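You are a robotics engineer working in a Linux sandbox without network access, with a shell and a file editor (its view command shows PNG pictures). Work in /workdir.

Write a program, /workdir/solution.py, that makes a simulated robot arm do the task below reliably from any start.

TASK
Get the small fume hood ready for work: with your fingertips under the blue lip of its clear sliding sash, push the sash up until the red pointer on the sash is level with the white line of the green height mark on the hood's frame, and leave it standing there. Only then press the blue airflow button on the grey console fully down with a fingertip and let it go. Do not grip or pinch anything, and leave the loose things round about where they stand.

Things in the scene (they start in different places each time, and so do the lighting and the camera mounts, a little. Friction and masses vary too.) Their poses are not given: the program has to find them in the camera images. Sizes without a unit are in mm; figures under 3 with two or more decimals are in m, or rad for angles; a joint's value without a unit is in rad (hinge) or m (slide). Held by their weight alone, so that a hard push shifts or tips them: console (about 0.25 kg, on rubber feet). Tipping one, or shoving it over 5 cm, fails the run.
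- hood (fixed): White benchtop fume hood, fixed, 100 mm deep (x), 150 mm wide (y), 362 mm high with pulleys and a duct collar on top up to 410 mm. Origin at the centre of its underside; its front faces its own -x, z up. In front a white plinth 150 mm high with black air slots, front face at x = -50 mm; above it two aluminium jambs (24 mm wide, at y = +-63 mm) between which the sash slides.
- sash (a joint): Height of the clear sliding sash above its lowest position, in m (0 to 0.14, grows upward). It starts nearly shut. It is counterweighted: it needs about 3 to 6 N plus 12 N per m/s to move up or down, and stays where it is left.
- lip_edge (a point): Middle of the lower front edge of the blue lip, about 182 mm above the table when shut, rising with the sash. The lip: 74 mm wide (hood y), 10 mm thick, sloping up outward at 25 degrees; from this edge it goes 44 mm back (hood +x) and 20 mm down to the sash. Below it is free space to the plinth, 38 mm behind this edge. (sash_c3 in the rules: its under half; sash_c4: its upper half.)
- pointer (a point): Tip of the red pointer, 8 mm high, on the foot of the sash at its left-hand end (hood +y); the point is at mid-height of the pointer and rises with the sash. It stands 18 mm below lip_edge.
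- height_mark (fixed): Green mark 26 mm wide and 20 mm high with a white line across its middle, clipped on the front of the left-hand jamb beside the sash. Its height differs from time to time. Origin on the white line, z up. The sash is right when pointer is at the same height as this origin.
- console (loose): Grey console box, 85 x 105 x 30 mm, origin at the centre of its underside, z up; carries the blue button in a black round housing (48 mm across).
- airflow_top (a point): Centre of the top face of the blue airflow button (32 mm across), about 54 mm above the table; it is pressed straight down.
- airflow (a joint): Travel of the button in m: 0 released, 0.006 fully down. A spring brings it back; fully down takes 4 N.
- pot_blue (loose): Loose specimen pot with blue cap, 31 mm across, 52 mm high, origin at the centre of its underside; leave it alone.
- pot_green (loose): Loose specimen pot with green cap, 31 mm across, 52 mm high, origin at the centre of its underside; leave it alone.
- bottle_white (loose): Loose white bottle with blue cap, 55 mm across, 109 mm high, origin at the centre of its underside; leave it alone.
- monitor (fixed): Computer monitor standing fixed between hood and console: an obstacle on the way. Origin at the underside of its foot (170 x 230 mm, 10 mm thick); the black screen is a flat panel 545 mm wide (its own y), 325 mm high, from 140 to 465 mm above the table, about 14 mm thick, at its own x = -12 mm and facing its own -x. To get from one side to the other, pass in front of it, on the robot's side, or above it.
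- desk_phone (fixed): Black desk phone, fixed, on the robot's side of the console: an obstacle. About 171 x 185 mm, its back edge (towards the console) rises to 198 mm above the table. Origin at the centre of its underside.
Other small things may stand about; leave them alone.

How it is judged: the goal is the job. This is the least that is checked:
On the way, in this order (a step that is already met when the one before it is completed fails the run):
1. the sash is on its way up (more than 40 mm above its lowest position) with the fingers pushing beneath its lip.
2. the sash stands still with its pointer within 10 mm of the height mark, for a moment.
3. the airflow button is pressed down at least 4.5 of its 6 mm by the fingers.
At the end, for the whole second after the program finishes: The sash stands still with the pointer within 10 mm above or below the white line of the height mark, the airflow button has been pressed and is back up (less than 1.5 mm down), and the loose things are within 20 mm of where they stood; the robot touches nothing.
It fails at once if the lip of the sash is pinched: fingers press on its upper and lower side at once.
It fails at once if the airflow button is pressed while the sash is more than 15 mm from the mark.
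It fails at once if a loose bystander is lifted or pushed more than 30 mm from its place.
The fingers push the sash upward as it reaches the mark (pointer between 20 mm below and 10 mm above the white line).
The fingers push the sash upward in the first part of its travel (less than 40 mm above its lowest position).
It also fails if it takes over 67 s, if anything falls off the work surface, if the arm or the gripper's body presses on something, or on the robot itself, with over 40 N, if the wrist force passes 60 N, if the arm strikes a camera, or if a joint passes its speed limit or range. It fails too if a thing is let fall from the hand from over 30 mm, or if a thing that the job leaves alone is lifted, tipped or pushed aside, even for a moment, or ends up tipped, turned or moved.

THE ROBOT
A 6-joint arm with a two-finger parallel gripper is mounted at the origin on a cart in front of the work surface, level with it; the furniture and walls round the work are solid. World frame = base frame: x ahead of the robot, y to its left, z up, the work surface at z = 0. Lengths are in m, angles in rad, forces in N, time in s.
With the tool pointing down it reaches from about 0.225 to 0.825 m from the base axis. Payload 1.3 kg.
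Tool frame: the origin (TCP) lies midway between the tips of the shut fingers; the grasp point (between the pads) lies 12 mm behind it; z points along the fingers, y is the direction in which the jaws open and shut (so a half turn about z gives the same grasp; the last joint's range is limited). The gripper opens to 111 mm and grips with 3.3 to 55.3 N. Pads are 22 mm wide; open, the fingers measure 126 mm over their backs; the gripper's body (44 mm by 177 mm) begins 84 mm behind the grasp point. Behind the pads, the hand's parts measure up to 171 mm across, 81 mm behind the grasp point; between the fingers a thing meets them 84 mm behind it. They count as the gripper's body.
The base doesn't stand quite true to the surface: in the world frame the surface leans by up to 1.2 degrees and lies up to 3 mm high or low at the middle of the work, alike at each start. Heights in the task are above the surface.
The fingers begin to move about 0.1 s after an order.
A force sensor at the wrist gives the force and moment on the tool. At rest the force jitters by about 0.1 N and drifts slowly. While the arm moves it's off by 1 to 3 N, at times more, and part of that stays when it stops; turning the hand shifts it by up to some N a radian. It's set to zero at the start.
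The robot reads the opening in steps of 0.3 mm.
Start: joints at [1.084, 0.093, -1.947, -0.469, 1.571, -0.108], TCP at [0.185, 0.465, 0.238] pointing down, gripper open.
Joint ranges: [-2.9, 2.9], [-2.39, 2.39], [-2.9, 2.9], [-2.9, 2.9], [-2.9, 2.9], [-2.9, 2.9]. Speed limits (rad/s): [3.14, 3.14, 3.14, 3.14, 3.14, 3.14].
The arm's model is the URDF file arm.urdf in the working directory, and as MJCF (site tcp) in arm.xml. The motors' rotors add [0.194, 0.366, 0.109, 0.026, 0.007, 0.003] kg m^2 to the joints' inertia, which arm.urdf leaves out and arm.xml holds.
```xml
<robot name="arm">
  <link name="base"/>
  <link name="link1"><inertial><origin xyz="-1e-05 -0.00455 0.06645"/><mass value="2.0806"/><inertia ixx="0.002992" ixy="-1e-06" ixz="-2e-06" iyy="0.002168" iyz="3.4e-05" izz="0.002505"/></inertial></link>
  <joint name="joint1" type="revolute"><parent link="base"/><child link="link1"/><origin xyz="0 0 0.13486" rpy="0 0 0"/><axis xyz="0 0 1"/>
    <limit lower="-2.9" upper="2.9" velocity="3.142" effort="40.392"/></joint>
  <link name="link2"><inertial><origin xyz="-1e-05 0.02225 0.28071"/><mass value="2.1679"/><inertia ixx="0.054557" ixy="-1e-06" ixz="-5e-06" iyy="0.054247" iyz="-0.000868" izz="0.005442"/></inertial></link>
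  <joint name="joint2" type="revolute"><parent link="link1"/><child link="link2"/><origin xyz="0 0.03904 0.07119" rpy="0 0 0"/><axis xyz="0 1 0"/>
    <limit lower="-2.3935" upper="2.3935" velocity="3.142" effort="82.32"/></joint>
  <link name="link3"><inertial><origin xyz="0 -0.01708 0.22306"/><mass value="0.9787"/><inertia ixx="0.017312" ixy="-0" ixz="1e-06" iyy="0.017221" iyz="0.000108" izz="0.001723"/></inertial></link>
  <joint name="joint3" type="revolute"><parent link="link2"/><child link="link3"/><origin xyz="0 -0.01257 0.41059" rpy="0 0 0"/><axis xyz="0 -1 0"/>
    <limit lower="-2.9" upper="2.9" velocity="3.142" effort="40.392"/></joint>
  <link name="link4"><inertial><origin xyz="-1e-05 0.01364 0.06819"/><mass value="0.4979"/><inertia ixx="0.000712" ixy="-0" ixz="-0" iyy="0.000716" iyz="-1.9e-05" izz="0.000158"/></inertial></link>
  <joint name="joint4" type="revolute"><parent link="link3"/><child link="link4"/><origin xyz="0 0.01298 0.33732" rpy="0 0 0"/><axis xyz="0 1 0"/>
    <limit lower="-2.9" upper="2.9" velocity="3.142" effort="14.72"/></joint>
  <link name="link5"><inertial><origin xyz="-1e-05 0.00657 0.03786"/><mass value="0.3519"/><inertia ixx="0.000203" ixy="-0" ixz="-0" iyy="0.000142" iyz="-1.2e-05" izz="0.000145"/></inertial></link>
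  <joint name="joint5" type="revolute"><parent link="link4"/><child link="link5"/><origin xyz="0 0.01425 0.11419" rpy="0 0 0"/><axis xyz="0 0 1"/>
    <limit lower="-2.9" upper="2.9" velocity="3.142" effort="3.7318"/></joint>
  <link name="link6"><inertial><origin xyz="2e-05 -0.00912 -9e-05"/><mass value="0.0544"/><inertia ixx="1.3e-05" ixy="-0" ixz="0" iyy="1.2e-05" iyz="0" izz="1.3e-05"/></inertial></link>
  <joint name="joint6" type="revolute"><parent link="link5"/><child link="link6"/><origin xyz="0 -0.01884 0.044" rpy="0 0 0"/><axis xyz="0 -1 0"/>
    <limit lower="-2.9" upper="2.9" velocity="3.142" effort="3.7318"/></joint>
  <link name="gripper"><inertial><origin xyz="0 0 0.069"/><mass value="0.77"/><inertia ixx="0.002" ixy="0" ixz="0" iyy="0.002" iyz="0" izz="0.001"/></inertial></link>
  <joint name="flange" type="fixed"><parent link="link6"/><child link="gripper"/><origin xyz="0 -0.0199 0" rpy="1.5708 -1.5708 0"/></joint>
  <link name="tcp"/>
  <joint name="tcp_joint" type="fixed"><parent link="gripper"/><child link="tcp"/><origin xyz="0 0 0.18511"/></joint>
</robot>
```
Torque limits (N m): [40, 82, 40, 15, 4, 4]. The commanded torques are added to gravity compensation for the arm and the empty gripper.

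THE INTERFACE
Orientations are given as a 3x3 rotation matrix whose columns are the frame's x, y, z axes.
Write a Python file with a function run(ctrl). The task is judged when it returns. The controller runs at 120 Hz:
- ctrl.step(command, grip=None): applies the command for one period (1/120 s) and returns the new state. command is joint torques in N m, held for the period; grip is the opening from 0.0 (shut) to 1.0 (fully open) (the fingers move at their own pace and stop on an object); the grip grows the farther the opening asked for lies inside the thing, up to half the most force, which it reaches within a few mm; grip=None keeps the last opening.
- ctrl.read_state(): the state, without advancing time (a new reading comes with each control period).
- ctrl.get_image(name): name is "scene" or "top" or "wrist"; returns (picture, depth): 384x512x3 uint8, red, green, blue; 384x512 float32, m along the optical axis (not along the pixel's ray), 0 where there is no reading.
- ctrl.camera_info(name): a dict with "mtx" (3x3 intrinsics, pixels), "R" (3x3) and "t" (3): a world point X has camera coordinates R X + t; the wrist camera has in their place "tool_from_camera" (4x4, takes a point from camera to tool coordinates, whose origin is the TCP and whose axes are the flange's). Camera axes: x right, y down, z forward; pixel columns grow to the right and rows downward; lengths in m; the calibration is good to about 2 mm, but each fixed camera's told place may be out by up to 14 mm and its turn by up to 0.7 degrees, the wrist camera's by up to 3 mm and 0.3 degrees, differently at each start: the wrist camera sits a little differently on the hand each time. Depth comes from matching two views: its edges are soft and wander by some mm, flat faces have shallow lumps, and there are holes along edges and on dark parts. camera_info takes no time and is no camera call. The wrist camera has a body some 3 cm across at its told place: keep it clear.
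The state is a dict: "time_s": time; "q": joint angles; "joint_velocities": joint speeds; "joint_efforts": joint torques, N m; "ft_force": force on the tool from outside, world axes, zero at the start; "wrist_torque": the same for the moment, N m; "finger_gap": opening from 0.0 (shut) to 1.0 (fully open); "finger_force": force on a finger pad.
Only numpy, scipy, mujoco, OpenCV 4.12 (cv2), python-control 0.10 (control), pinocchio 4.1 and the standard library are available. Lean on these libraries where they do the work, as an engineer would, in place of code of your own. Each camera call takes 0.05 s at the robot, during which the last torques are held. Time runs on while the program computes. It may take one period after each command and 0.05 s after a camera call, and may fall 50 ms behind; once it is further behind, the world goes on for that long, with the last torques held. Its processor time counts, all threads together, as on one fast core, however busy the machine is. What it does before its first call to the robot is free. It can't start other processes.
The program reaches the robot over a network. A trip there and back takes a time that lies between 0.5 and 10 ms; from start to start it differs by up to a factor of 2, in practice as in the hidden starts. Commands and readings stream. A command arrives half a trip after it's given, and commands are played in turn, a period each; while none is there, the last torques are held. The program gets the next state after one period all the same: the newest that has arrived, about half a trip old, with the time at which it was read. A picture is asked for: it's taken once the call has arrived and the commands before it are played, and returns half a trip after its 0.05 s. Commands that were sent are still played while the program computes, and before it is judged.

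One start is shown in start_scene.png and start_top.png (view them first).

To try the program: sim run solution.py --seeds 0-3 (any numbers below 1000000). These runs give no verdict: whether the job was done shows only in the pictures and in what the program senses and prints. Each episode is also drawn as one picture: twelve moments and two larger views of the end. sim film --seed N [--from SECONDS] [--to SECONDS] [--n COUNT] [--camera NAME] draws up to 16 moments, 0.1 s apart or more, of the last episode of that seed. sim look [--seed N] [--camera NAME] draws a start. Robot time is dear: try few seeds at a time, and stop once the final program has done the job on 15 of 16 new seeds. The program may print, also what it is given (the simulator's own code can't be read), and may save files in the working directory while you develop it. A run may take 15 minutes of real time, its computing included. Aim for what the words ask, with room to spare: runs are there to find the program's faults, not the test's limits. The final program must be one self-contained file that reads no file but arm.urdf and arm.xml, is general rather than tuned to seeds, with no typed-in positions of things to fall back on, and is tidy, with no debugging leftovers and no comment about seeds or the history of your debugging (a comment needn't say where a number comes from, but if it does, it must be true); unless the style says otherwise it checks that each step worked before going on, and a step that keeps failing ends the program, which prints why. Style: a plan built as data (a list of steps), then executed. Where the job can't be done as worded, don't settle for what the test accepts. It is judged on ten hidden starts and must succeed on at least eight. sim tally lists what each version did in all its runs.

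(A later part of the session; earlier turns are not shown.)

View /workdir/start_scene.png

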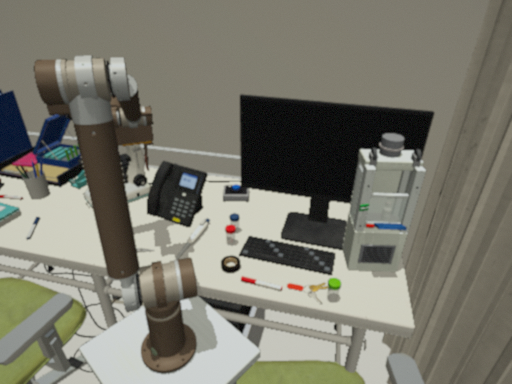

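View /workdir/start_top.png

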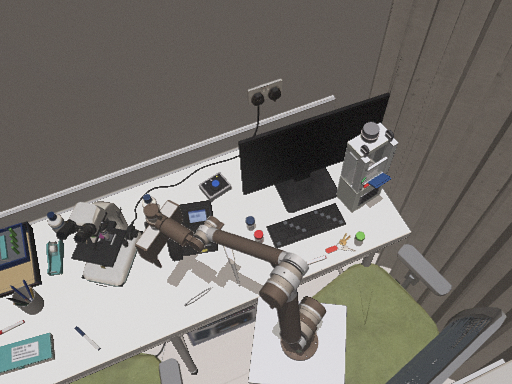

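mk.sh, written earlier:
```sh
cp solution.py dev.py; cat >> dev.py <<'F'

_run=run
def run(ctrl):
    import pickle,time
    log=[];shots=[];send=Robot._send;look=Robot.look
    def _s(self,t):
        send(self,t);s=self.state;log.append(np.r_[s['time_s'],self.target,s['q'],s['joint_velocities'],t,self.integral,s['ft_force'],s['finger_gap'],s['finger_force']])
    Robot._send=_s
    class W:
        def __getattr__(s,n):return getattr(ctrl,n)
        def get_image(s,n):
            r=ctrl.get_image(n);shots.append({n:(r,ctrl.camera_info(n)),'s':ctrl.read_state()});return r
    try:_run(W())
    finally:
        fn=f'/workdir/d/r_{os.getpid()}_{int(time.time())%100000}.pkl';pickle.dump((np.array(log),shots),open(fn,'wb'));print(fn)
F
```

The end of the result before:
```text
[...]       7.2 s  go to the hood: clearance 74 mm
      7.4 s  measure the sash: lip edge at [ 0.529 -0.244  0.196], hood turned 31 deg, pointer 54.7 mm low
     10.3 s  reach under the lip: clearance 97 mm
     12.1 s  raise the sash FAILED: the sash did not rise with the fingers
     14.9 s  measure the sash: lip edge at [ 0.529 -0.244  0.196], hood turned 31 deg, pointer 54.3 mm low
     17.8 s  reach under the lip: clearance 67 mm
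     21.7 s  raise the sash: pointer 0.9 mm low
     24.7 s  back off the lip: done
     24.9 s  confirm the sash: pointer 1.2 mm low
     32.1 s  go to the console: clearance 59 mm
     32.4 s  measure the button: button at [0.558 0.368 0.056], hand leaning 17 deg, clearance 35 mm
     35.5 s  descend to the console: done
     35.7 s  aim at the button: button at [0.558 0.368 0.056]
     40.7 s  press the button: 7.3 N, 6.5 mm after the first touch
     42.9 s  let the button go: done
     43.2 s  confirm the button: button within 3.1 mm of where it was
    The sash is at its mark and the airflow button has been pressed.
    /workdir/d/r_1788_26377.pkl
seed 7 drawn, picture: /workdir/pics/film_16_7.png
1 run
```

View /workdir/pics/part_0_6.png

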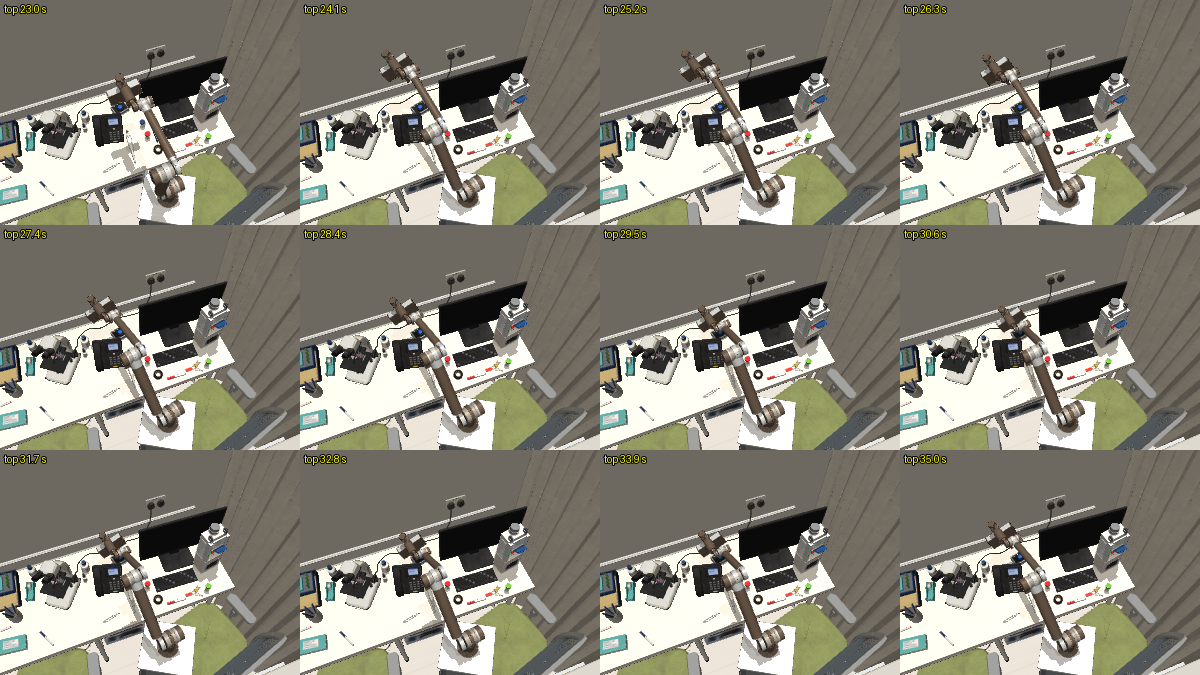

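```bash
cd /workdir; sed -n '/^class Job/,$p' solution.py; python -m pyflakes solution.py; sim run solution.py --seeds 100-107 | grep -v 'survey\|: done\|drawn\|aim at'
```

```text
class Job:
    """What is known so far, and the actions that the plan is made of."""

    def __init__(self, ctrl, model):
        self.model = model
        self.robot = Robot(ctrl, model)
        self.clouds = []   # for each fixed camera: (points, where it saw the lip and the button)
        self.obstacles = self.hood = self.button = self.rotation = self.view_pose = None

    def _scenery(self, view, margin):
        """The view's solid points without those of the arm and its base."""
        points = view.solid_points()
        centres, radii = self.model.hull(self.robot.state["q"], fingers=True)
        distance, nearest = cKDTree(centres).query(points)
        return points[(distance > radii[nearest] + margin) & (np.hypot(points[:, 0], points[:, 1]) > 0.16)]

    def _register(self, landmark=None, place=None, extra=()):
        """Merge the fixed cameras' clouds, each shifted to put its landmark at the true place."""
        shifted = [points if seen.get(landmark) is None else points + place - seen[landmark]
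                   for points, seen in self.clouds]
        self.obstacles = Obstacles(self.model, np.vstack(shifted + list(extra)))

    def _travel(self, position, rotation):
        """Tuck the hand in, swing across and reach out to a pose, by the roomiest way."""
        leave = self.model.tucked(azimuth(self.model.pose(self.robot.target)[0]))
        goal = self.model.reach(position, rotation)
        turning_points = [(self.model.tucked(azimuth(position) + np.radians(beyond)), 2e-4 * abs(beyond))
                          for beyond in range(-20, 31, 10)]
        arrive, room = roomiest(turning_points, lambda q: self.obstacles.room_through(
            [self.robot.target, leave, q, goal]))
        self.robot.move_through([leave, arrive, goal])
        require(self.robot.settle(0.004) < 0.01, "the hand did not arrive")
        return f"clearance {1e3 * room:.0f} mm"

    def survey(self):
        self.clouds, lips, buttons = [], [], []
        for camera in ("scene", "top"):
            view = self.robot.look(camera)
            seen = {"lip": find_lip(view), "button": find_button(view)}
            self.clouds.append((self._scenery(view, margin=0.065), seen))
            lips += [(view, seen["lip"])] if seen["lip"] is not None else []
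            buttons += [seen["button"]] if seen["button"] is not None else []
        require(lips, "the sash's lip is not in view")
        require(buttons, "the airflow button is not in view")
        require(np.linalg.norm(lips[0][1] - lips[-1][1]) < 0.08, "the cameras disagree on the lip")
        require(np.linalg.norm(buttons[0] - buttons[-1]) < 0.08, "the cameras disagree on the button")
        self.hood = Hood(np.mean([lip for _, lip in lips], axis=0), find_front(*lips[0])[1])
        self.button = np.mean(buttons, axis=0)
        self._register()
        return f"lip near {self.hood.lip_edge.round(3)}, button near {self.button.round(3)}"

    # The sash

    def _viewpoint(self, rotation):
        """Tool position from which lip, plinth and the highest mark are all in view."""
        position = self.hood.lip_edge - 0.09 * heading(azimuth(rotation[:, 2]))
        return np.r_[position[:2], LIP_HEIGHT_SHUT + 0.07]

    def _under_lip(self, rotation):
        """Tool position at which the tips' upper edge touches the lip's underside."""
        contact = self.hood.lip_edge + PUSH_INSET * (self.hood.inward - np.tan(LIP_SLOPE) * UP)
        return contact - TIP_HALF_SIZE[0] * rotation[:, 0]

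    def _before_lip(self, position):
        return position - (PUSH_INSET + 0.025) * self.hood.inward

    def _hood_rotations(self, favourite):
        yaw = azimuth(self.hood.inward)
        return [(tool_rotation(yaw + np.radians(turn), PUSH_PITCH), 3e-4 * abs(turn - favourite))
                for turn in range(-30, 11, 5)]

    def go_to_hood(self):
        self.robot.rest()
        rotation, _ = roomiest(self._hood_rotations(favourite=-15), lambda rotation: self.obstacles.room(
            [self.model.reach(self._viewpoint(rotation), rotation)]))
        self.view_pose = self._viewpoint(rotation), rotation
        self.rotation = rotation
        return self._travel(*self.view_pose)

    def measure_sash(self):
        view = self.robot.look("wrist")
        lip = find_lip(view)
        require(lip is not None, "the wrist camera does not see the lip")
        self.hood = measure_hood(view, lip)
        require(-LEVEL_OK < self.hood.gap < SASH_TRAVEL + LEVEL_OK, "the mark cannot be reached by pushing up")
        if lip[2] < LIP_HEIGHT_SHUT + 0.03:   # still where the fixed cameras saw it
            self._register("lip", lip)
        return (f"lip edge at {self.hood.lip_edge.round(3)}, hood turned "
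                f"{np.degrees(azimuth(self.hood.inward)):.0f} deg, pointer {1e3 * self.hood.gap:.1f} mm low")

    def reach_under_lip(self):
        def room_for(rotation):
            low = self._under_lip(rotation) - PUSH_GAP * UP
            high = low + (self.hood.gap + PUSH_GAP) * UP
            path = [self.robot.target]
            for corner in (self._before_lip(low), low, high, self._before_lip(high)):
                path += list(self.model.line(path[-1], corner, rotation, spacing=0.03))
            return self.obstacles.room(path)

        self.rotation, room = roomiest(self._hood_rotations(favourite=0), room_for)
        below = self._under_lip(self.rotation) - PUSH_GAP * UP
        self.robot.grip = SHUT
        self.robot.move_free(self._before_lip(below), self.rotation, speed=0.14)
        require(self.robot.settle() < 0.005, "the hand did not arrive before the lip")
        require(self.robot.state["finger_gap"] < 0.03, "the fingers did not shut")
        entered = self.robot.move_line(below, self.rotation, speed=0.06, force_limit=7.0)
        require(entered and self.robot.settle() < 0.005, "the fingertips did not get under the lip")
        return f"clearance {1e3 * room:.0f} mm"

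    def raise_sash(self):
        """One long stroke and then slow ones, each ended by the tool's measured height."""
        contact = self._under_lip(self.rotation)
        height, speed = contact[2] + max(self.hood.gap - PUSH_PAUSE, 0.0), 0.05
        for _ in range(4):
            moved = self.robot.move_line(
                np.r_[contact[:2], height + PUSH_LEAD], self.rotation, speed, force_limit=20.0,
                until=lambda: self.robot.pose()[0][2] >= height)
            self.robot.ease_off()
            require(moved, "the sash is too hard to move")
            reached = self.robot.pose()[0][2]
            pointer, line = self.hood.heights(self.robot.look("wrist"))
            self.hood.gap = line - pointer
            require(self.hood.gap < PUSH_PAUSE + 0.015, "the sash did not rise with the fingers")
            if self.hood.gap < LEVEL_AIM:
                break
            height, speed = reached + self.hood.gap - PUSH_COAST, 0.016
        require(self.hood.gap < LEVEL_OK, "the pointer stays below the mark")
        return f"pointer {1e3 * self.hood.gap:.1f} mm low"

    def back_off_lip(self):
        self.robot.ease_off()
        below = self.robot.pose()[0] - PUSH_GAP * UP
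        self.robot.move_free(below, self.rotation, speed=0.04)
        behind_edge = (below - self.hood.lip_edge) @ self.hood.inward
        self.robot.move_free(below - max(behind_edge + 0.04, 0.005) * self.hood.inward, self.rotation, speed=0.1)
        self.robot.grip = OPEN
        self.robot.move_free(*self.view_pose, speed=0.12)
        require(self.robot.settle(0.004) < 0.01, "the hand did not get back from the lip")

    def confirm_sash(self):
        pointer, line = self.hood.heights(self.robot.look("wrist"))
        require(abs(line - pointer) < LEVEL_OK, f"the pointer stands {1e3 * (line - pointer):.1f} mm low")
        return f"pointer {1e3 * (line - pointer):.1f} mm low"

    # The button

    def _on_button(self, rotation):
        """Tool position at which the lowest part of the fingertips touches the button's middle."""
        axes = rotation[:, :2]
        return self.button + axes @ (TIP_HALF_SIZE * np.tanh(axes[2] / 0.08))

    def _press_corners(self, rotation):
        """Tool positions on the way down: high view, close view, hover, button fully down."""
        close = self.button - LOOK_DISTANCE * rotation[:, 2]
        touch = self._on_button(rotation)
        return np.r_[close[:2], TRAVEL_HEIGHT], close, touch + PRESS_HOVER * UP, touch - BUTTON_TRAVEL * UP

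    def _choose_press_rotation(self):
        """Lean and roll of the downward hand that keep the arm clear of the monitor and the phone."""
        def room_for(rotation):
            high, close, _, down = self._press_corners(rotation)
            upper = self.model.line(self.model.solve(high, rotation, upright), close, rotation, spacing=0.04)
            lower = self.model.line(upper[-1], down, rotation, spacing=0.04)
            return min(self.obstacles.room(upper, fingers=True), self.obstacles.room(lower))

        def leaning(lean, side, roll):
            tilt = Rotation.from_rotvec(np.radians(lean) * heading(toward + np.radians(side)))
            return tilt.as_matrix() @ tool_rotation(toward + np.radians(roll), np.pi / 2)

        def best_of(angles):
            options = [(a, 4e-4 * a[0] + 2e-5 * abs(a[2])) for a in angles]
            return roomiest(options, lambda a: room_for(leaning(*a)))

        toward = azimuth(self.button)
        upright = self.model.reach(np.r_[self.button[:2], TRAVEL_HEIGHT], leaning(0, 0, 0))
        rolls = (-30, 0, 30)
        (lean, side, roll), _ = best_of([*product([0], [0], rolls), *product((12, 21), range(0, 360, 30), rolls)])
        angles, room = best_of(product({max(lean - 4, 0), lean, lean + 4},
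                                       (side - 12, side, side + 12), (roll - 12, roll, roll + 12)))
        self.rotation = leaning(*angles)
        return f"hand leaning {angles[0]} deg, clearance {1e3 * room:.0f} mm"

    def go_to_console(self):
        self.robot.rest()
        self._register("button", self.button)
        self._choose_press_rotation()
        self.robot.grip = SHUT
        return self._travel(self._press_corners(self.rotation)[0], self.rotation)

    def _sight_button(self, view, tolerance):
        button = find_button(view)
        require(button is not None, "the wrist camera does not see the button")
        require(np.linalg.norm(button - self.button) < tolerance, "the button is not where it was")
        return button

    def measure_button(self):
        view = self.robot.look("wrist")
        self.button = self._sight_button(view, tolerance=0.06)
        self._register("button", self.button, extra=[self._scenery(view, margin=0.03)])
        return f"button at {self.button.round(3)}, {self._choose_press_rotation()}"

    def descend_to_console(self):
        high, close, _, _ = self._press_corners(self.rotation)
        self.robot.move_free(high, self.rotation, speed=0.15)
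        self.robot.move_free(close, self.rotation, speed=0.18)
        require(self.robot.settle(0.003) < 0.01, "the hand did not arrive over the console")

    def aim_at_button(self):
        self.button = self._sight_button(self.robot.look("wrist"), tolerance=0.015)
        return f"button at {self.button.round(3)}"

    def press_button(self):
        _, _, hover, down = self._press_corners(self.rotation)
        self.robot.move_free(hover, self.rotation, speed=0.12)
        require(self.robot.settle() < 0.005, "the fingertips did not arrive over the button")
        self.robot.hold(0.2)
        tare = self.robot.force.copy()
        self.robot.move_line(down - 0.016 * UP, self.rotation, speed=0.016, force_limit=PRESS_FORCE)
        self.robot.hold(0.25)
        force = (self.robot.force - tare)[2]
        touch = [q for q, felt in self.robot.trace if (felt - tare)[2] < TOUCH_FORCE][-1]
        travel = (self.model.pose(touch)[0] - self.robot.pose()[0])[2]
        report = f"{force:.1f} N, {1e3 * travel:.1f} mm after the first touch"
        require(force > 0.7 * PRESS_FORCE and 0.5 * BUTTON_TRAVEL < travel < 2 * BUTTON_TRAVEL,
                f"the button was not felt to go down and bottom out ({report})")
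        return report

    def let_button_go(self):
        _, close, hover, _ = self._press_corners(self.rotation)
        self.robot.ease_off()
        if not self.robot.move_line(hover, self.rotation, speed=0.05, force_limit=30.0):
            raise Abort("the hand is caught at the console")
        self.robot.move_free(close, self.rotation, speed=0.15)
        require(self.robot.settle(0.003) < 0.01, "the hand did not get back from the button")

    def confirm_button(self):
        shift = self._sight_button(self.robot.look("wrist"), tolerance=0.015) - self.button
        require(shift[2] > -0.0025, "the button has not come back up")
        return f"button within {1e3 * np.linalg.norm(shift):.1f} mm of where it was"


@dataclass
class Step:
    name: str
    action: Callable                      # raises StepFailed unless it worked
    tries: int = 2
    recover: Optional[Callable] = None    # done after a failure
    resume_at: Optional[str] = None       # where to go on after a failure, if not at this step


PLAN = [
    Step("survey the bench", Job.survey, tries=3),
    Step("go to the hood", Job.go_to_hood),
    Step("measure the sash", Job.measure_sash, tries=3),
    Step("reach under the lip", Job.reach_under_lip, recover=Job.back_off_lip, resume_at="measure the sash"),
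    Step("raise the sash", Job.raise_sash, recover=Job.back_off_lip, resume_at="measure the sash"),
    Step("back off the lip", Job.back_off_lip, tries=1),
    Step("confirm the sash", Job.confirm_sash, resume_at="measure the sash"),
    Step("go to the console", Job.go_to_console),
    Step("measure the button", Job.measure_button, tries=3),
    Step("descend to the console", Job.descend_to_console, tries=1),
    Step("aim at the button", Job.aim_at_button, tries=3),
    Step("press the button", Job.press_button, recover=Job.let_button_go, resume_at="aim at the button"),
    Step("let the button go", Job.let_button_go, tries=1),
    Step("confirm the button", Job.confirm_button, tries=3),
]


def execute(plan, job):
    names = [step.name for step in plan]
    failures = dict.fromkeys(names, 0)
    index = 0
    while index < len(plan):
        step = plan[index]
        try:
            report = step.action(job) or "done"
            print(f"{job.robot.state['time_s']:5.1f} s  {step.name}: {report}")
            index += 1
        except StepFailed as why:
            print(f"{job.robot.state['time_s']:5.1f} s  {step.name} FAILED: {why}")
            failures[step.name] += 1
            if step.recover:
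                step.recover(job)
            if failures[step.name] >= step.tries:
                raise Abort(f"could not {step.name}: {why}") from why
            index = names.index(step.resume_at or step.name)


def run(ctrl):
    job = Job(ctrl, Model())
    try:
        execute(PLAN, job)
        print("The sash is at its mark and the airflow button has been pressed.")
    except (Abort, StepFailed) as why:
        print(f"Stopped: {why}")
    job.robot.rest(0.3)
seed 100: ran (39.2 s, 1.53 s of it while the program computed)
  peaks (forces smoothed over 0.04 s; joint_speed as a share of its limit): {'wrist_N': 9.4, 'joint_speed': 0.42}
  printed:
      7.5 s  go to the hood: clearance 83 mm
      7.7 s  measure the sash: lip edge at [ 0.535 -0.248  0.193], hood turned 27 deg, pointer 99.4 mm low
     10.7 s  reach under the lip: clearance 67 mm
     16.0 s  raise the sash: pointer 0.5 mm low
     19.2 s  confirm the sash: pointer 0.7 mm low
     26.4 s  go to the console: clearance 46 mm
     26.7 s  measure the button: button at [0.549 0.403 0.056], hand leaning 21 deg, clearance 45 mm
     35.1 s  press the button: 7.5 N, 6.3 mm after the first touch
     37.6 s  confirm the button: button within 2.5 mm of where it was
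    The sash is at its mark and the airflow button has been pressed.
seed 101: ran (37.9 s, 1.68 s of it while the program computed)
  peaks (forces smoothed over 0.04 s; joint_speed as a share of its limit): {'wrist_N': 9.78, 'joint_speed': 0.39}
  printed:
      6.5 s  go to the hood: clearance 72 mm
      6.7 s  measure the sash: lip edge at [ 0.55  -0.27   0.197], hood turned 39 deg, pointer 99.2 mm low
      9.7 s  reach under the lip: clearance 52 mm
     15.2 s  raise the sash: pointer 0.6 mm low
     18.5 s  confirm the sash: pointer 0.8 mm low
     25.1 s  go to the console: clearance 50 mm
     25.4 s  measure the button: button at [0.55  0.395 0.056], hand leaning 25 deg, clearance 47 mm
     33.8 s  press the button: 7.3 N, 5.5 mm after the first touch
     36.3 s  confirm the button: button within 1.5 mm of where it was
    The sash is at its mark and the airflow button has been pressed.
seed 102: ran (37.97 s, 1.73 s of it while the program computed)
  peaks (forces smoothed over 0.04 s; joint_speed as a share of its limit): {'wrist_N': 9.72, 'joint_speed': 0.4}
  printed:
      6.9 s  go to the hood: clearance 64 mm
      7.1 s  measure the sash: lip edge at [ 0.516 -0.254  0.2  ], hood turned 32 deg, pointer 99.3 mm low
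     10.0 s  reach under the lip: clearance 66 mm
     15.1 s  raise the sash: pointer 1.1 mm low
     18.4 s  confirm the sash: pointer 1.1 mm low
     25.4 s  go to the console: clearance 54 mm
     25.6 s  measure the button: button at [0.555 0.356 0.054], hand leaning 16 deg, clearance 38 mm
     34.0 s  press the button: 7.6 N, 6.1 mm after the first touch
     36.4 s  confirm the button: button within 3.6 mm of where it was
    The sash is at its mark and the airflow button has been pressed.
seed 103: ran (38.98 s, 1.81 s of it while the program computed)
  peaks (forces smoothed over 0.04 s; joint_speed as a share of its limit): {'wrist_N': 8.83, 'joint_speed': 0.39}
  printed:
      7.0 s  go to the hood: clearance 55 mm
      7.2 s  measure the sash: lip edge at [ 0.524 -0.263  0.186], hood turned 47 deg, pointer 89.2 mm low
     10.3 s  reach under the lip: clearance 54 mm
     15.6 s  raise the sash: pointer 0.3 mm low
     18.8 s  confirm the sash: pointer 0.4 mm low
     26.2 s  go to the console: clearance 63 mm
     26.4 s  measure the button: button at [0.569 0.4   0.056], hand leaning 25 deg, clearance 49 mm
     34.9 s  press the button: 7.0 N, 6.0 mm after the first touch
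     37.4 s  confirm the button: button within 1.7 mm of where it was
    The sash is at its mark and the airflow button has been pressed.
seed 104: ran (37.72 s, 1.57 s of it while the program computed)
  peaks (forces smoothed over 0.04 s; joint_speed as a share of its limit): {'wrist_N': 9.32, 'joint_speed': 0.39}
  printed:
      6.7 s  go to the hood: clearance 78 mm
      6.9 s  measure the sash: lip edge at [ 0.538 -0.264  0.19 ], hood turned 44 deg, pointer 75.8 mm low
     10.0 s  reach under the lip: clearance 52 mm
     14.9 s  raise the sash: pointer 0.5 mm low
     18.0 s  confirm the sash: pointer 0.6 mm low
     24.9 s  go to the console: clearance 59 mm
     25.2 s  measure the button: button at [0.561 0.4   0.056], hand leaning 25 deg, clearance 50 mm
     33.6 s  press the button: 6.8 N, 6.0 mm after the first touch
     36.1 s  confirm the button: button within 2.2 mm of where it was
    The sash is at its mark and the airflow button has been pressed.
seed 105: ran (38.4 s, 1.39 s of it while the program computed)
  peaks (forces smoothed over 0.04 s; joint_speed as a share of its limit): {'wrist_N': 9.53, 'joint_speed': 0.4}
  printed:
      6.6 s  go to the hood: clearance 65 mm
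      6.8 s  measure the sash: lip edge at [ 0.538 -0.251  0.194], hood turned 37 deg, pointer 105.5 mm low
      9.8 s  reach under the lip: clearance 63 mm
     15.2 s  raise the sash: pointer 0.5 mm low
     18.8 s  confirm the sash: pointer 0.6 mm low
     25.6 s  go to the console: clearance 48 mm
     25.8 s  measure the button: button at [0.554 0.381 0.058], hand leaning 25 deg, clearance 47 mm
     34.3 s  press the button: 7.5 N, 6.2 mm after the first touch
     36.8 s  confirm the button: button within 2.9 mm of where it was
    The sash is at its mark and the airflow button has been pressed.
seed 106: ran (36.54 s, 1.52 s of it while the program computed)
  peaks (forces smoothed over 0.04 s; joint_speed as a share of its limit): {'wrist_N': 9.34, 'joint_speed': 0.42}
  printed:
      6.5 s  go to the hood: clearance 89 mm
      6.8 s  measure the sash: lip edge at [ 0.549 -0.275  0.189], hood turned 36 deg, pointer 79.8 mm low
      9.8 s  reach under the lip: clearance 53 mm
     14.4 s  raise the sash: pointer 0.3 mm low
     17.5 s  confirm the sash: pointer -0.5 mm low
     23.6 s  go to the console: clearance 49 mm
     23.8 s  measure the button: button at [0.548 0.384 0.056], hand leaning 25 deg, clearance 44 mm
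     32.4 s  press the button: 7.5 N, 6.5 mm after the first touch
     34.9 s  confirm the button: button within 2.4 mm of where it was
    The sash is at its mark and the airflow button has been pressed.
seed 107: ran (37.02 s, 1.91 s of it while the program computed)
  peaks (forces smoothed over 0.04 s; joint_speed as a share of its limit): {'wrist_N': 9.14, 'joint_speed': 0.4}
  printed:
      6.6 s  go to the hood: clearance 72 mm
      6.8 s  measure the sash: lip edge at [ 0.545 -0.267  0.186], hood turned 42 deg, pointer 86.4 mm low
      9.9 s  reach under the lip: clearance 53 mm
     14.8 s  raise the sash: pointer 1.4 mm low
     18.0 s  confirm the sash: pointer 1.5 mm low
     24.4 s  go to the console: clearance 57 mm
     24.6 s  measure the button: button at [0.575 0.364 0.052], hand leaning 21 deg, clearance 31 mm
     33.0 s  press the button: 7.1 N, 6.4 mm after the first touch
     35.4 s  confirm the button: button within 3.0 mm of where it was
    The sash is at its mark and the airflow button has been pressed.
8 run
```

```bash
cd /workdir; sim run solution.py --seeds 108-115 | grep -v 'survey\|: done\|aim at\|go to\|raise the sash:'; sim tally
```

```text
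seed 108: ran (38.2 s, 1.71 s of it while the program computed)
  peaks (forces smoothed over 0.04 s; joint_speed as a share of its limit): {'wrist_N': 8.87, 'joint_speed': 0.42}
  printed:
      7.1 s  measure the sash: lip edge at [ 0.543 -0.254  0.188], hood turned 34 deg, pointer 85.8 mm low
     10.2 s  reach under the lip: clearance 60 mm
     18.4 s  confirm the sash: pointer 0.9 mm low
     25.4 s  measure the button: button at [0.565 0.379 0.053], hand leaning 21 deg, clearance 34 mm
     34.2 s  press the button: 7.0 N, 6.2 mm after the first touch
     36.6 s  confirm the button: button within 3.2 mm of where it was
    The sash is at its mark and the airflow button has been pressed.
seed 109: ran (37.79 s, 1.72 s of it while the program computed)
  peaks (forces smoothed over 0.04 s; joint_speed as a share of its limit): {'wrist_N': 9.55, 'joint_speed': 0.4}
  printed:
      7.2 s  measure the sash: lip edge at [ 0.531 -0.251  0.194], hood turned 33 deg, pointer 66.3 mm low
     10.2 s  reach under the lip: clearance 65 mm
     17.4 s  confirm the sash: pointer 1.0 mm low
     25.0 s  measure the button: button at [0.586 0.403 0.056], hand leaning 25 deg, clearance 46 mm
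     33.6 s  press the button: 7.5 N, 5.7 mm after the first touch
     36.2 s  confirm the button: button within 4.3 mm of where it was
    The sash is at its mark and the airflow button has been pressed.
seed 110: ran (37.15 s, 1.73 s of it while the program computed)
  peaks (forces smoothed over 0.04 s; joint_speed as a share of its limit): {'wrist_N': 9.56, 'joint_speed': 0.4}
  printed:
      6.8 s  measure the sash: lip edge at [ 0.546 -0.262  0.185], hood turned 37 deg, pointer 68.5 mm low
     10.0 s  reach under the lip: clearance 63 mm
     17.5 s  confirm the sash: pointer 0.8 mm low
     24.4 s  measure the button: button at [0.557 0.381 0.058], hand leaning 25 deg, clearance 39 mm
     33.0 s  press the button: 7.6 N, 5.6 mm after the first touch
     35.5 s  confirm the button: button within 3.1 mm of where it was
    The sash is at its mark and the airflow button has been pressed.
seed 111: ran (38.78 s, 1.88 s of it while the program computed)
  peaks (forces smoothed over 0.04 s; joint_speed as a share of its limit): {'wrist_N': 9.31, 'joint_speed': 0.46}
  printed:
      6.9 s  measure the sash: lip edge at [ 0.52  -0.276  0.188], hood turned 40 deg, pointer 105.7 mm low
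     10.1 s  reach under the lip: clearance 61 mm
     18.9 s  confirm the sash: pointer 1.0 mm low
     25.9 s  measure the button: button at [0.548 0.37  0.056], hand leaning 25 deg, clearance 43 mm
     34.6 s  press the button: 7.5 N, 6.1 mm after the first touch
     37.2 s  confirm the button: button within 3.1 mm of where it was
    The sash is at its mark and the airflow button has been pressed.
seed 112: ran (36.36 s, 1.49 s of it while the program computed)
  peaks (forces smoothed over 0.04 s; joint_speed as a share of its limit): {'wrist_N': 9.3, 'joint_speed': 0.4}
  printed:
      6.5 s  measure the sash: lip edge at [ 0.535 -0.269  0.189], hood turned 40 deg, pointer 63.7 mm low
      9.6 s  reach under the lip: clearance 60 mm
     17.1 s  confirm the sash: pointer 1.3 mm low
     23.8 s  measure the button: button at [0.55  0.393 0.058], hand leaning 21 deg, clearance 45 mm
     32.2 s  press the button: 7.6 N, 6.1 mm after the first touch
     34.8 s  confirm the button: button within 3.6 mm of where it was
    The sash is at its mark and the airflow button has been pressed.
seed 113: ran (37.15 s, 1.55 s of it while the program computed)
  peaks (forces smoothed over 0.04 s; joint_speed as a share of its limit): {'wrist_N': 9.1, 'joint_speed': 0.4}
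  printed:
      6.7 s  measure the sash: lip edge at [ 0.518 -0.275  0.187], hood turned 39 deg, pointer 93.1 mm low
      9.8 s  reach under the lip: clearance 61 mm
     17.7 s  confirm the sash: pointer 1.4 mm low
     24.6 s  measure the button: button at [0.573 0.378 0.055], hand leaning 25 deg, clearance 37 mm
     33.1 s  press the button: 7.6 N, 6.5 mm after the first touch
     35.5 s  confirm the button: button within 3.1 mm of where it was
    The sash is at its mark and the airflow button has been pressed.
seed 114: ran (37.61 s, 1.43 s of it while the program computed)
  peaks (forces smoothed over 0.04 s; joint_speed as a share of its limit): {'wrist_N': 9.53, 'joint_speed': 0.39}
  printed:
      7.3 s  measure the sash: lip edge at [ 0.524 -0.285  0.191], hood turned 47 deg, pointer 77.7 mm low
     10.5 s  reach under the lip: clearance 44 mm
     18.0 s  confirm the sash: pointer 0.1 mm low
     25.3 s  measure the button: button at [0.541 0.395 0.056], hand leaning 21 deg, clearance 46 mm
     33.6 s  press the button: 7.9 N, 5.6 mm after the first touch
     36.0 s  confirm the button: button within 3.6 mm of where it was
    The sash is at its mark and the airflow button has been pressed.
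seed 115: ran (37.57 s, 1.97 s of it while the program computed)
  peaks (forces smoothed over 0.04 s; joint_speed as a share of its limit): {'wrist_N': 9.65, 'joint_speed': 0.39}
  printed:
      6.8 s  measure the sash: lip edge at [ 0.551 -0.264  0.188], hood turned 43 deg, pointer 97.3 mm low
      9.9 s  reach under the lip: clearance 50 mm
     18.0 s  confirm the sash: pointer 0.8 mm low
     25.1 s  measure the button: button at [0.562 0.36  0.052], hand leaning 21 deg, clearance 38 mm
     33.6 s  press the button: 7.7 N, 5.7 mm after the first touch
     36.0 s  confirm the button: button within 2.9 mm of where it was
    The sash is at its mark and the airflow button has been pressed.
seed 108 drawn, picture: /workdir/pics/film_32_108.png
seed 109 drawn, picture: /workdir/pics/film_32_109.png
seed 110 drawn, picture: /workdir/pics/film_32_110.png
seed 111 drawn, picture: /workdir/pics/film_32_111.png
seed 112 drawn, picture: /workdir/pics/film_32_112.png
seed 113 drawn, picture: /workdir/pics/film_32_113.png
seed 114 drawn, picture: /workdir/pics/film_32_114.png
seed 115 drawn, picture: /workdir/pics/film_32_115.png
8 run
version 1, grab.py: 6 runs, on seeds 0-5; peak wrist force 3 N, highest fall 0 mm, largest shift of a thing to be left alone 0 mm
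version 2, probe.py: 1 runs, on seeds 1; peak wrist force 3 N, highest fall 0 mm, largest shift of a thing to be left alone 1 mm
version 3, dev.py: 1 runs, on seeds 1; peak wrist force 10 N, highest fall 0 mm, largest shift of a thing to be left alone 1 mm
version 4, dev.py: 3 runs, on seeds 2-4; peak wrist force 10 N, highest fall 0 mm, largest shift of a thing to be left alone 1 mm
version 5, dev.py: 3 runs, on seeds 3,5-6; peak wrist force 10 N, highest fall 0 mm, largest shift of a thing to be left alone 1 mm
version 6, fault.py: 1 runs, on seeds 7; peak wrist force 3 N, highest fall 0 mm, largest shift of a thing to be left alone 1 mm
version 7, fault.py: 1 runs, on seeds 7; peak wrist force 9 N, highest fall 0 mm, largest shift of a thing to be left alone 1 mm
version 8, solution.py as it stands: 16 runs, on seeds 100-115; peak wrist force 10 N, highest fall 0 mm, largest shift of a thing to be left alone 1 mm
```

View /workdir/pics/film_32_114.png

```bash
cd /workdir; sim film --seed 109 --from 9 --to 36 --n 16 --camera wrist; rm -f ed*.py dbg*.py an*.py fault.py dev.py mk.sh off.py pl*.py fz.py probe.py grab.py m*.png; rm -rf d __pycache__; ls
```

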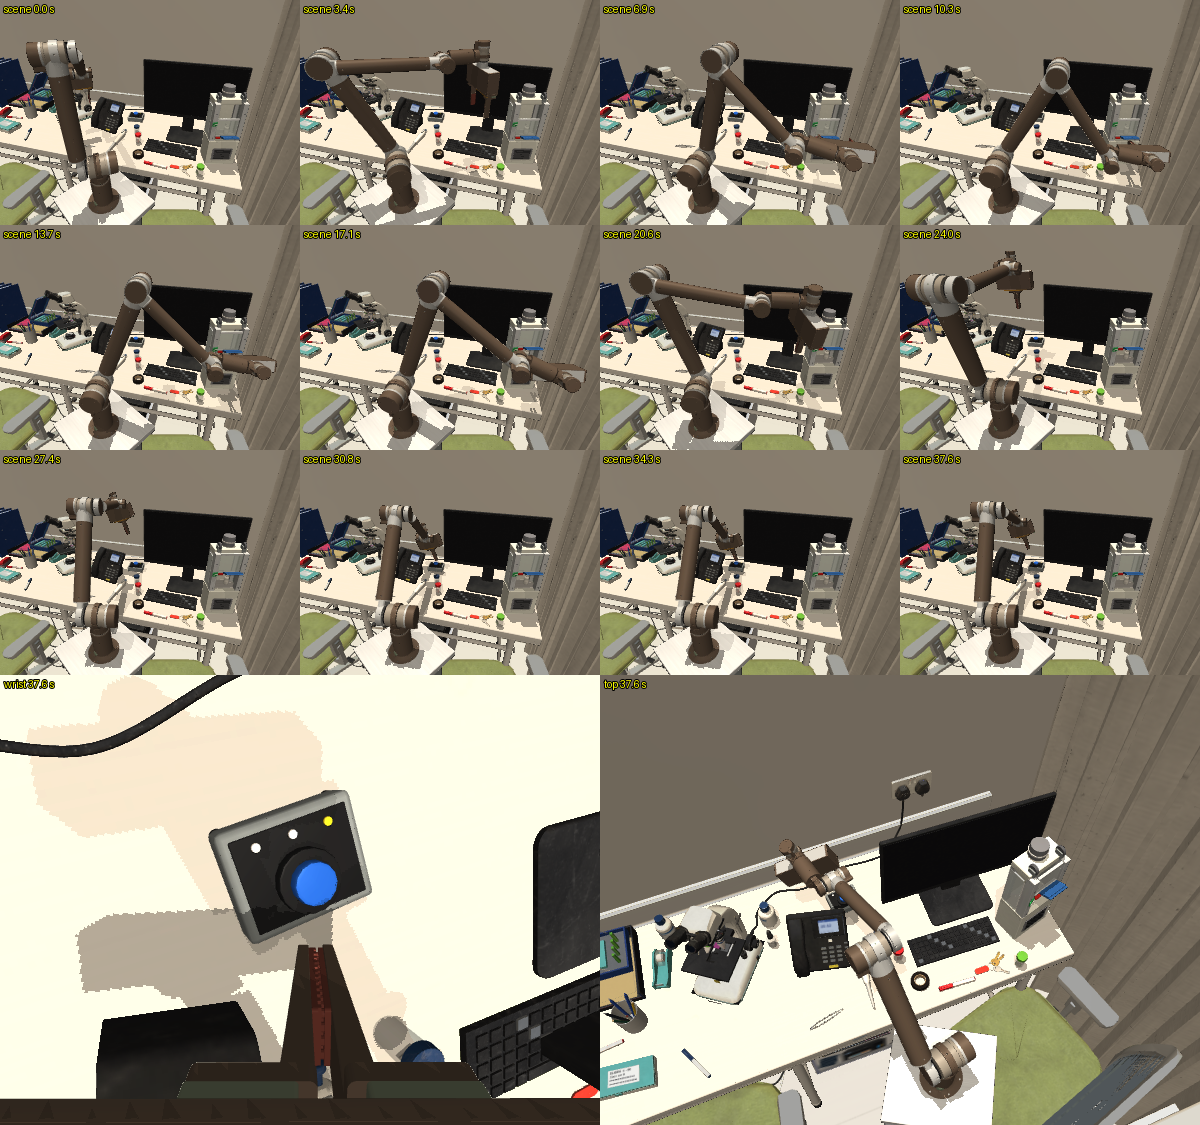

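```text
picture: /workdir/pics/part_1_109.png
arm.urdf
arm.xml
pics
solution.py
start_scene.png
start_top.png
```

View /workdir/pics/part_1_109.png

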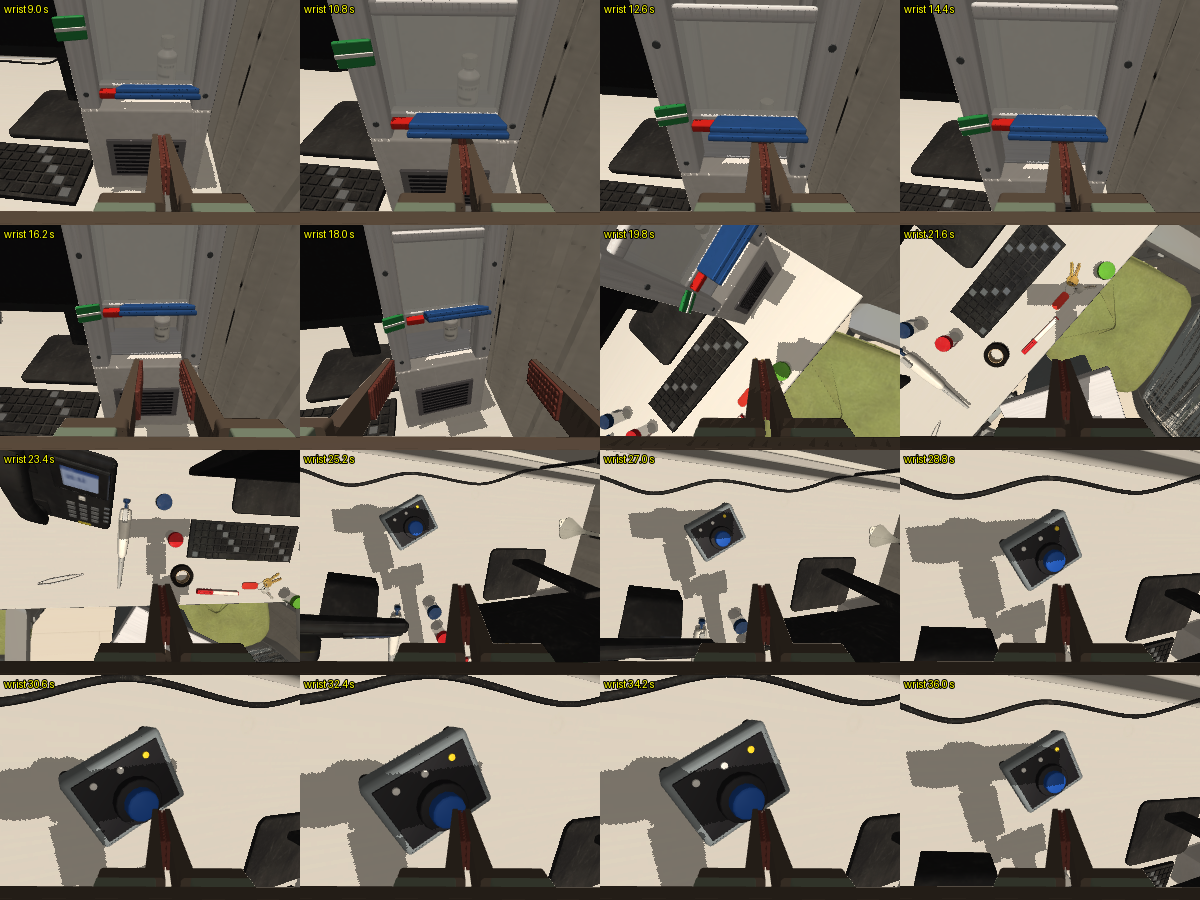

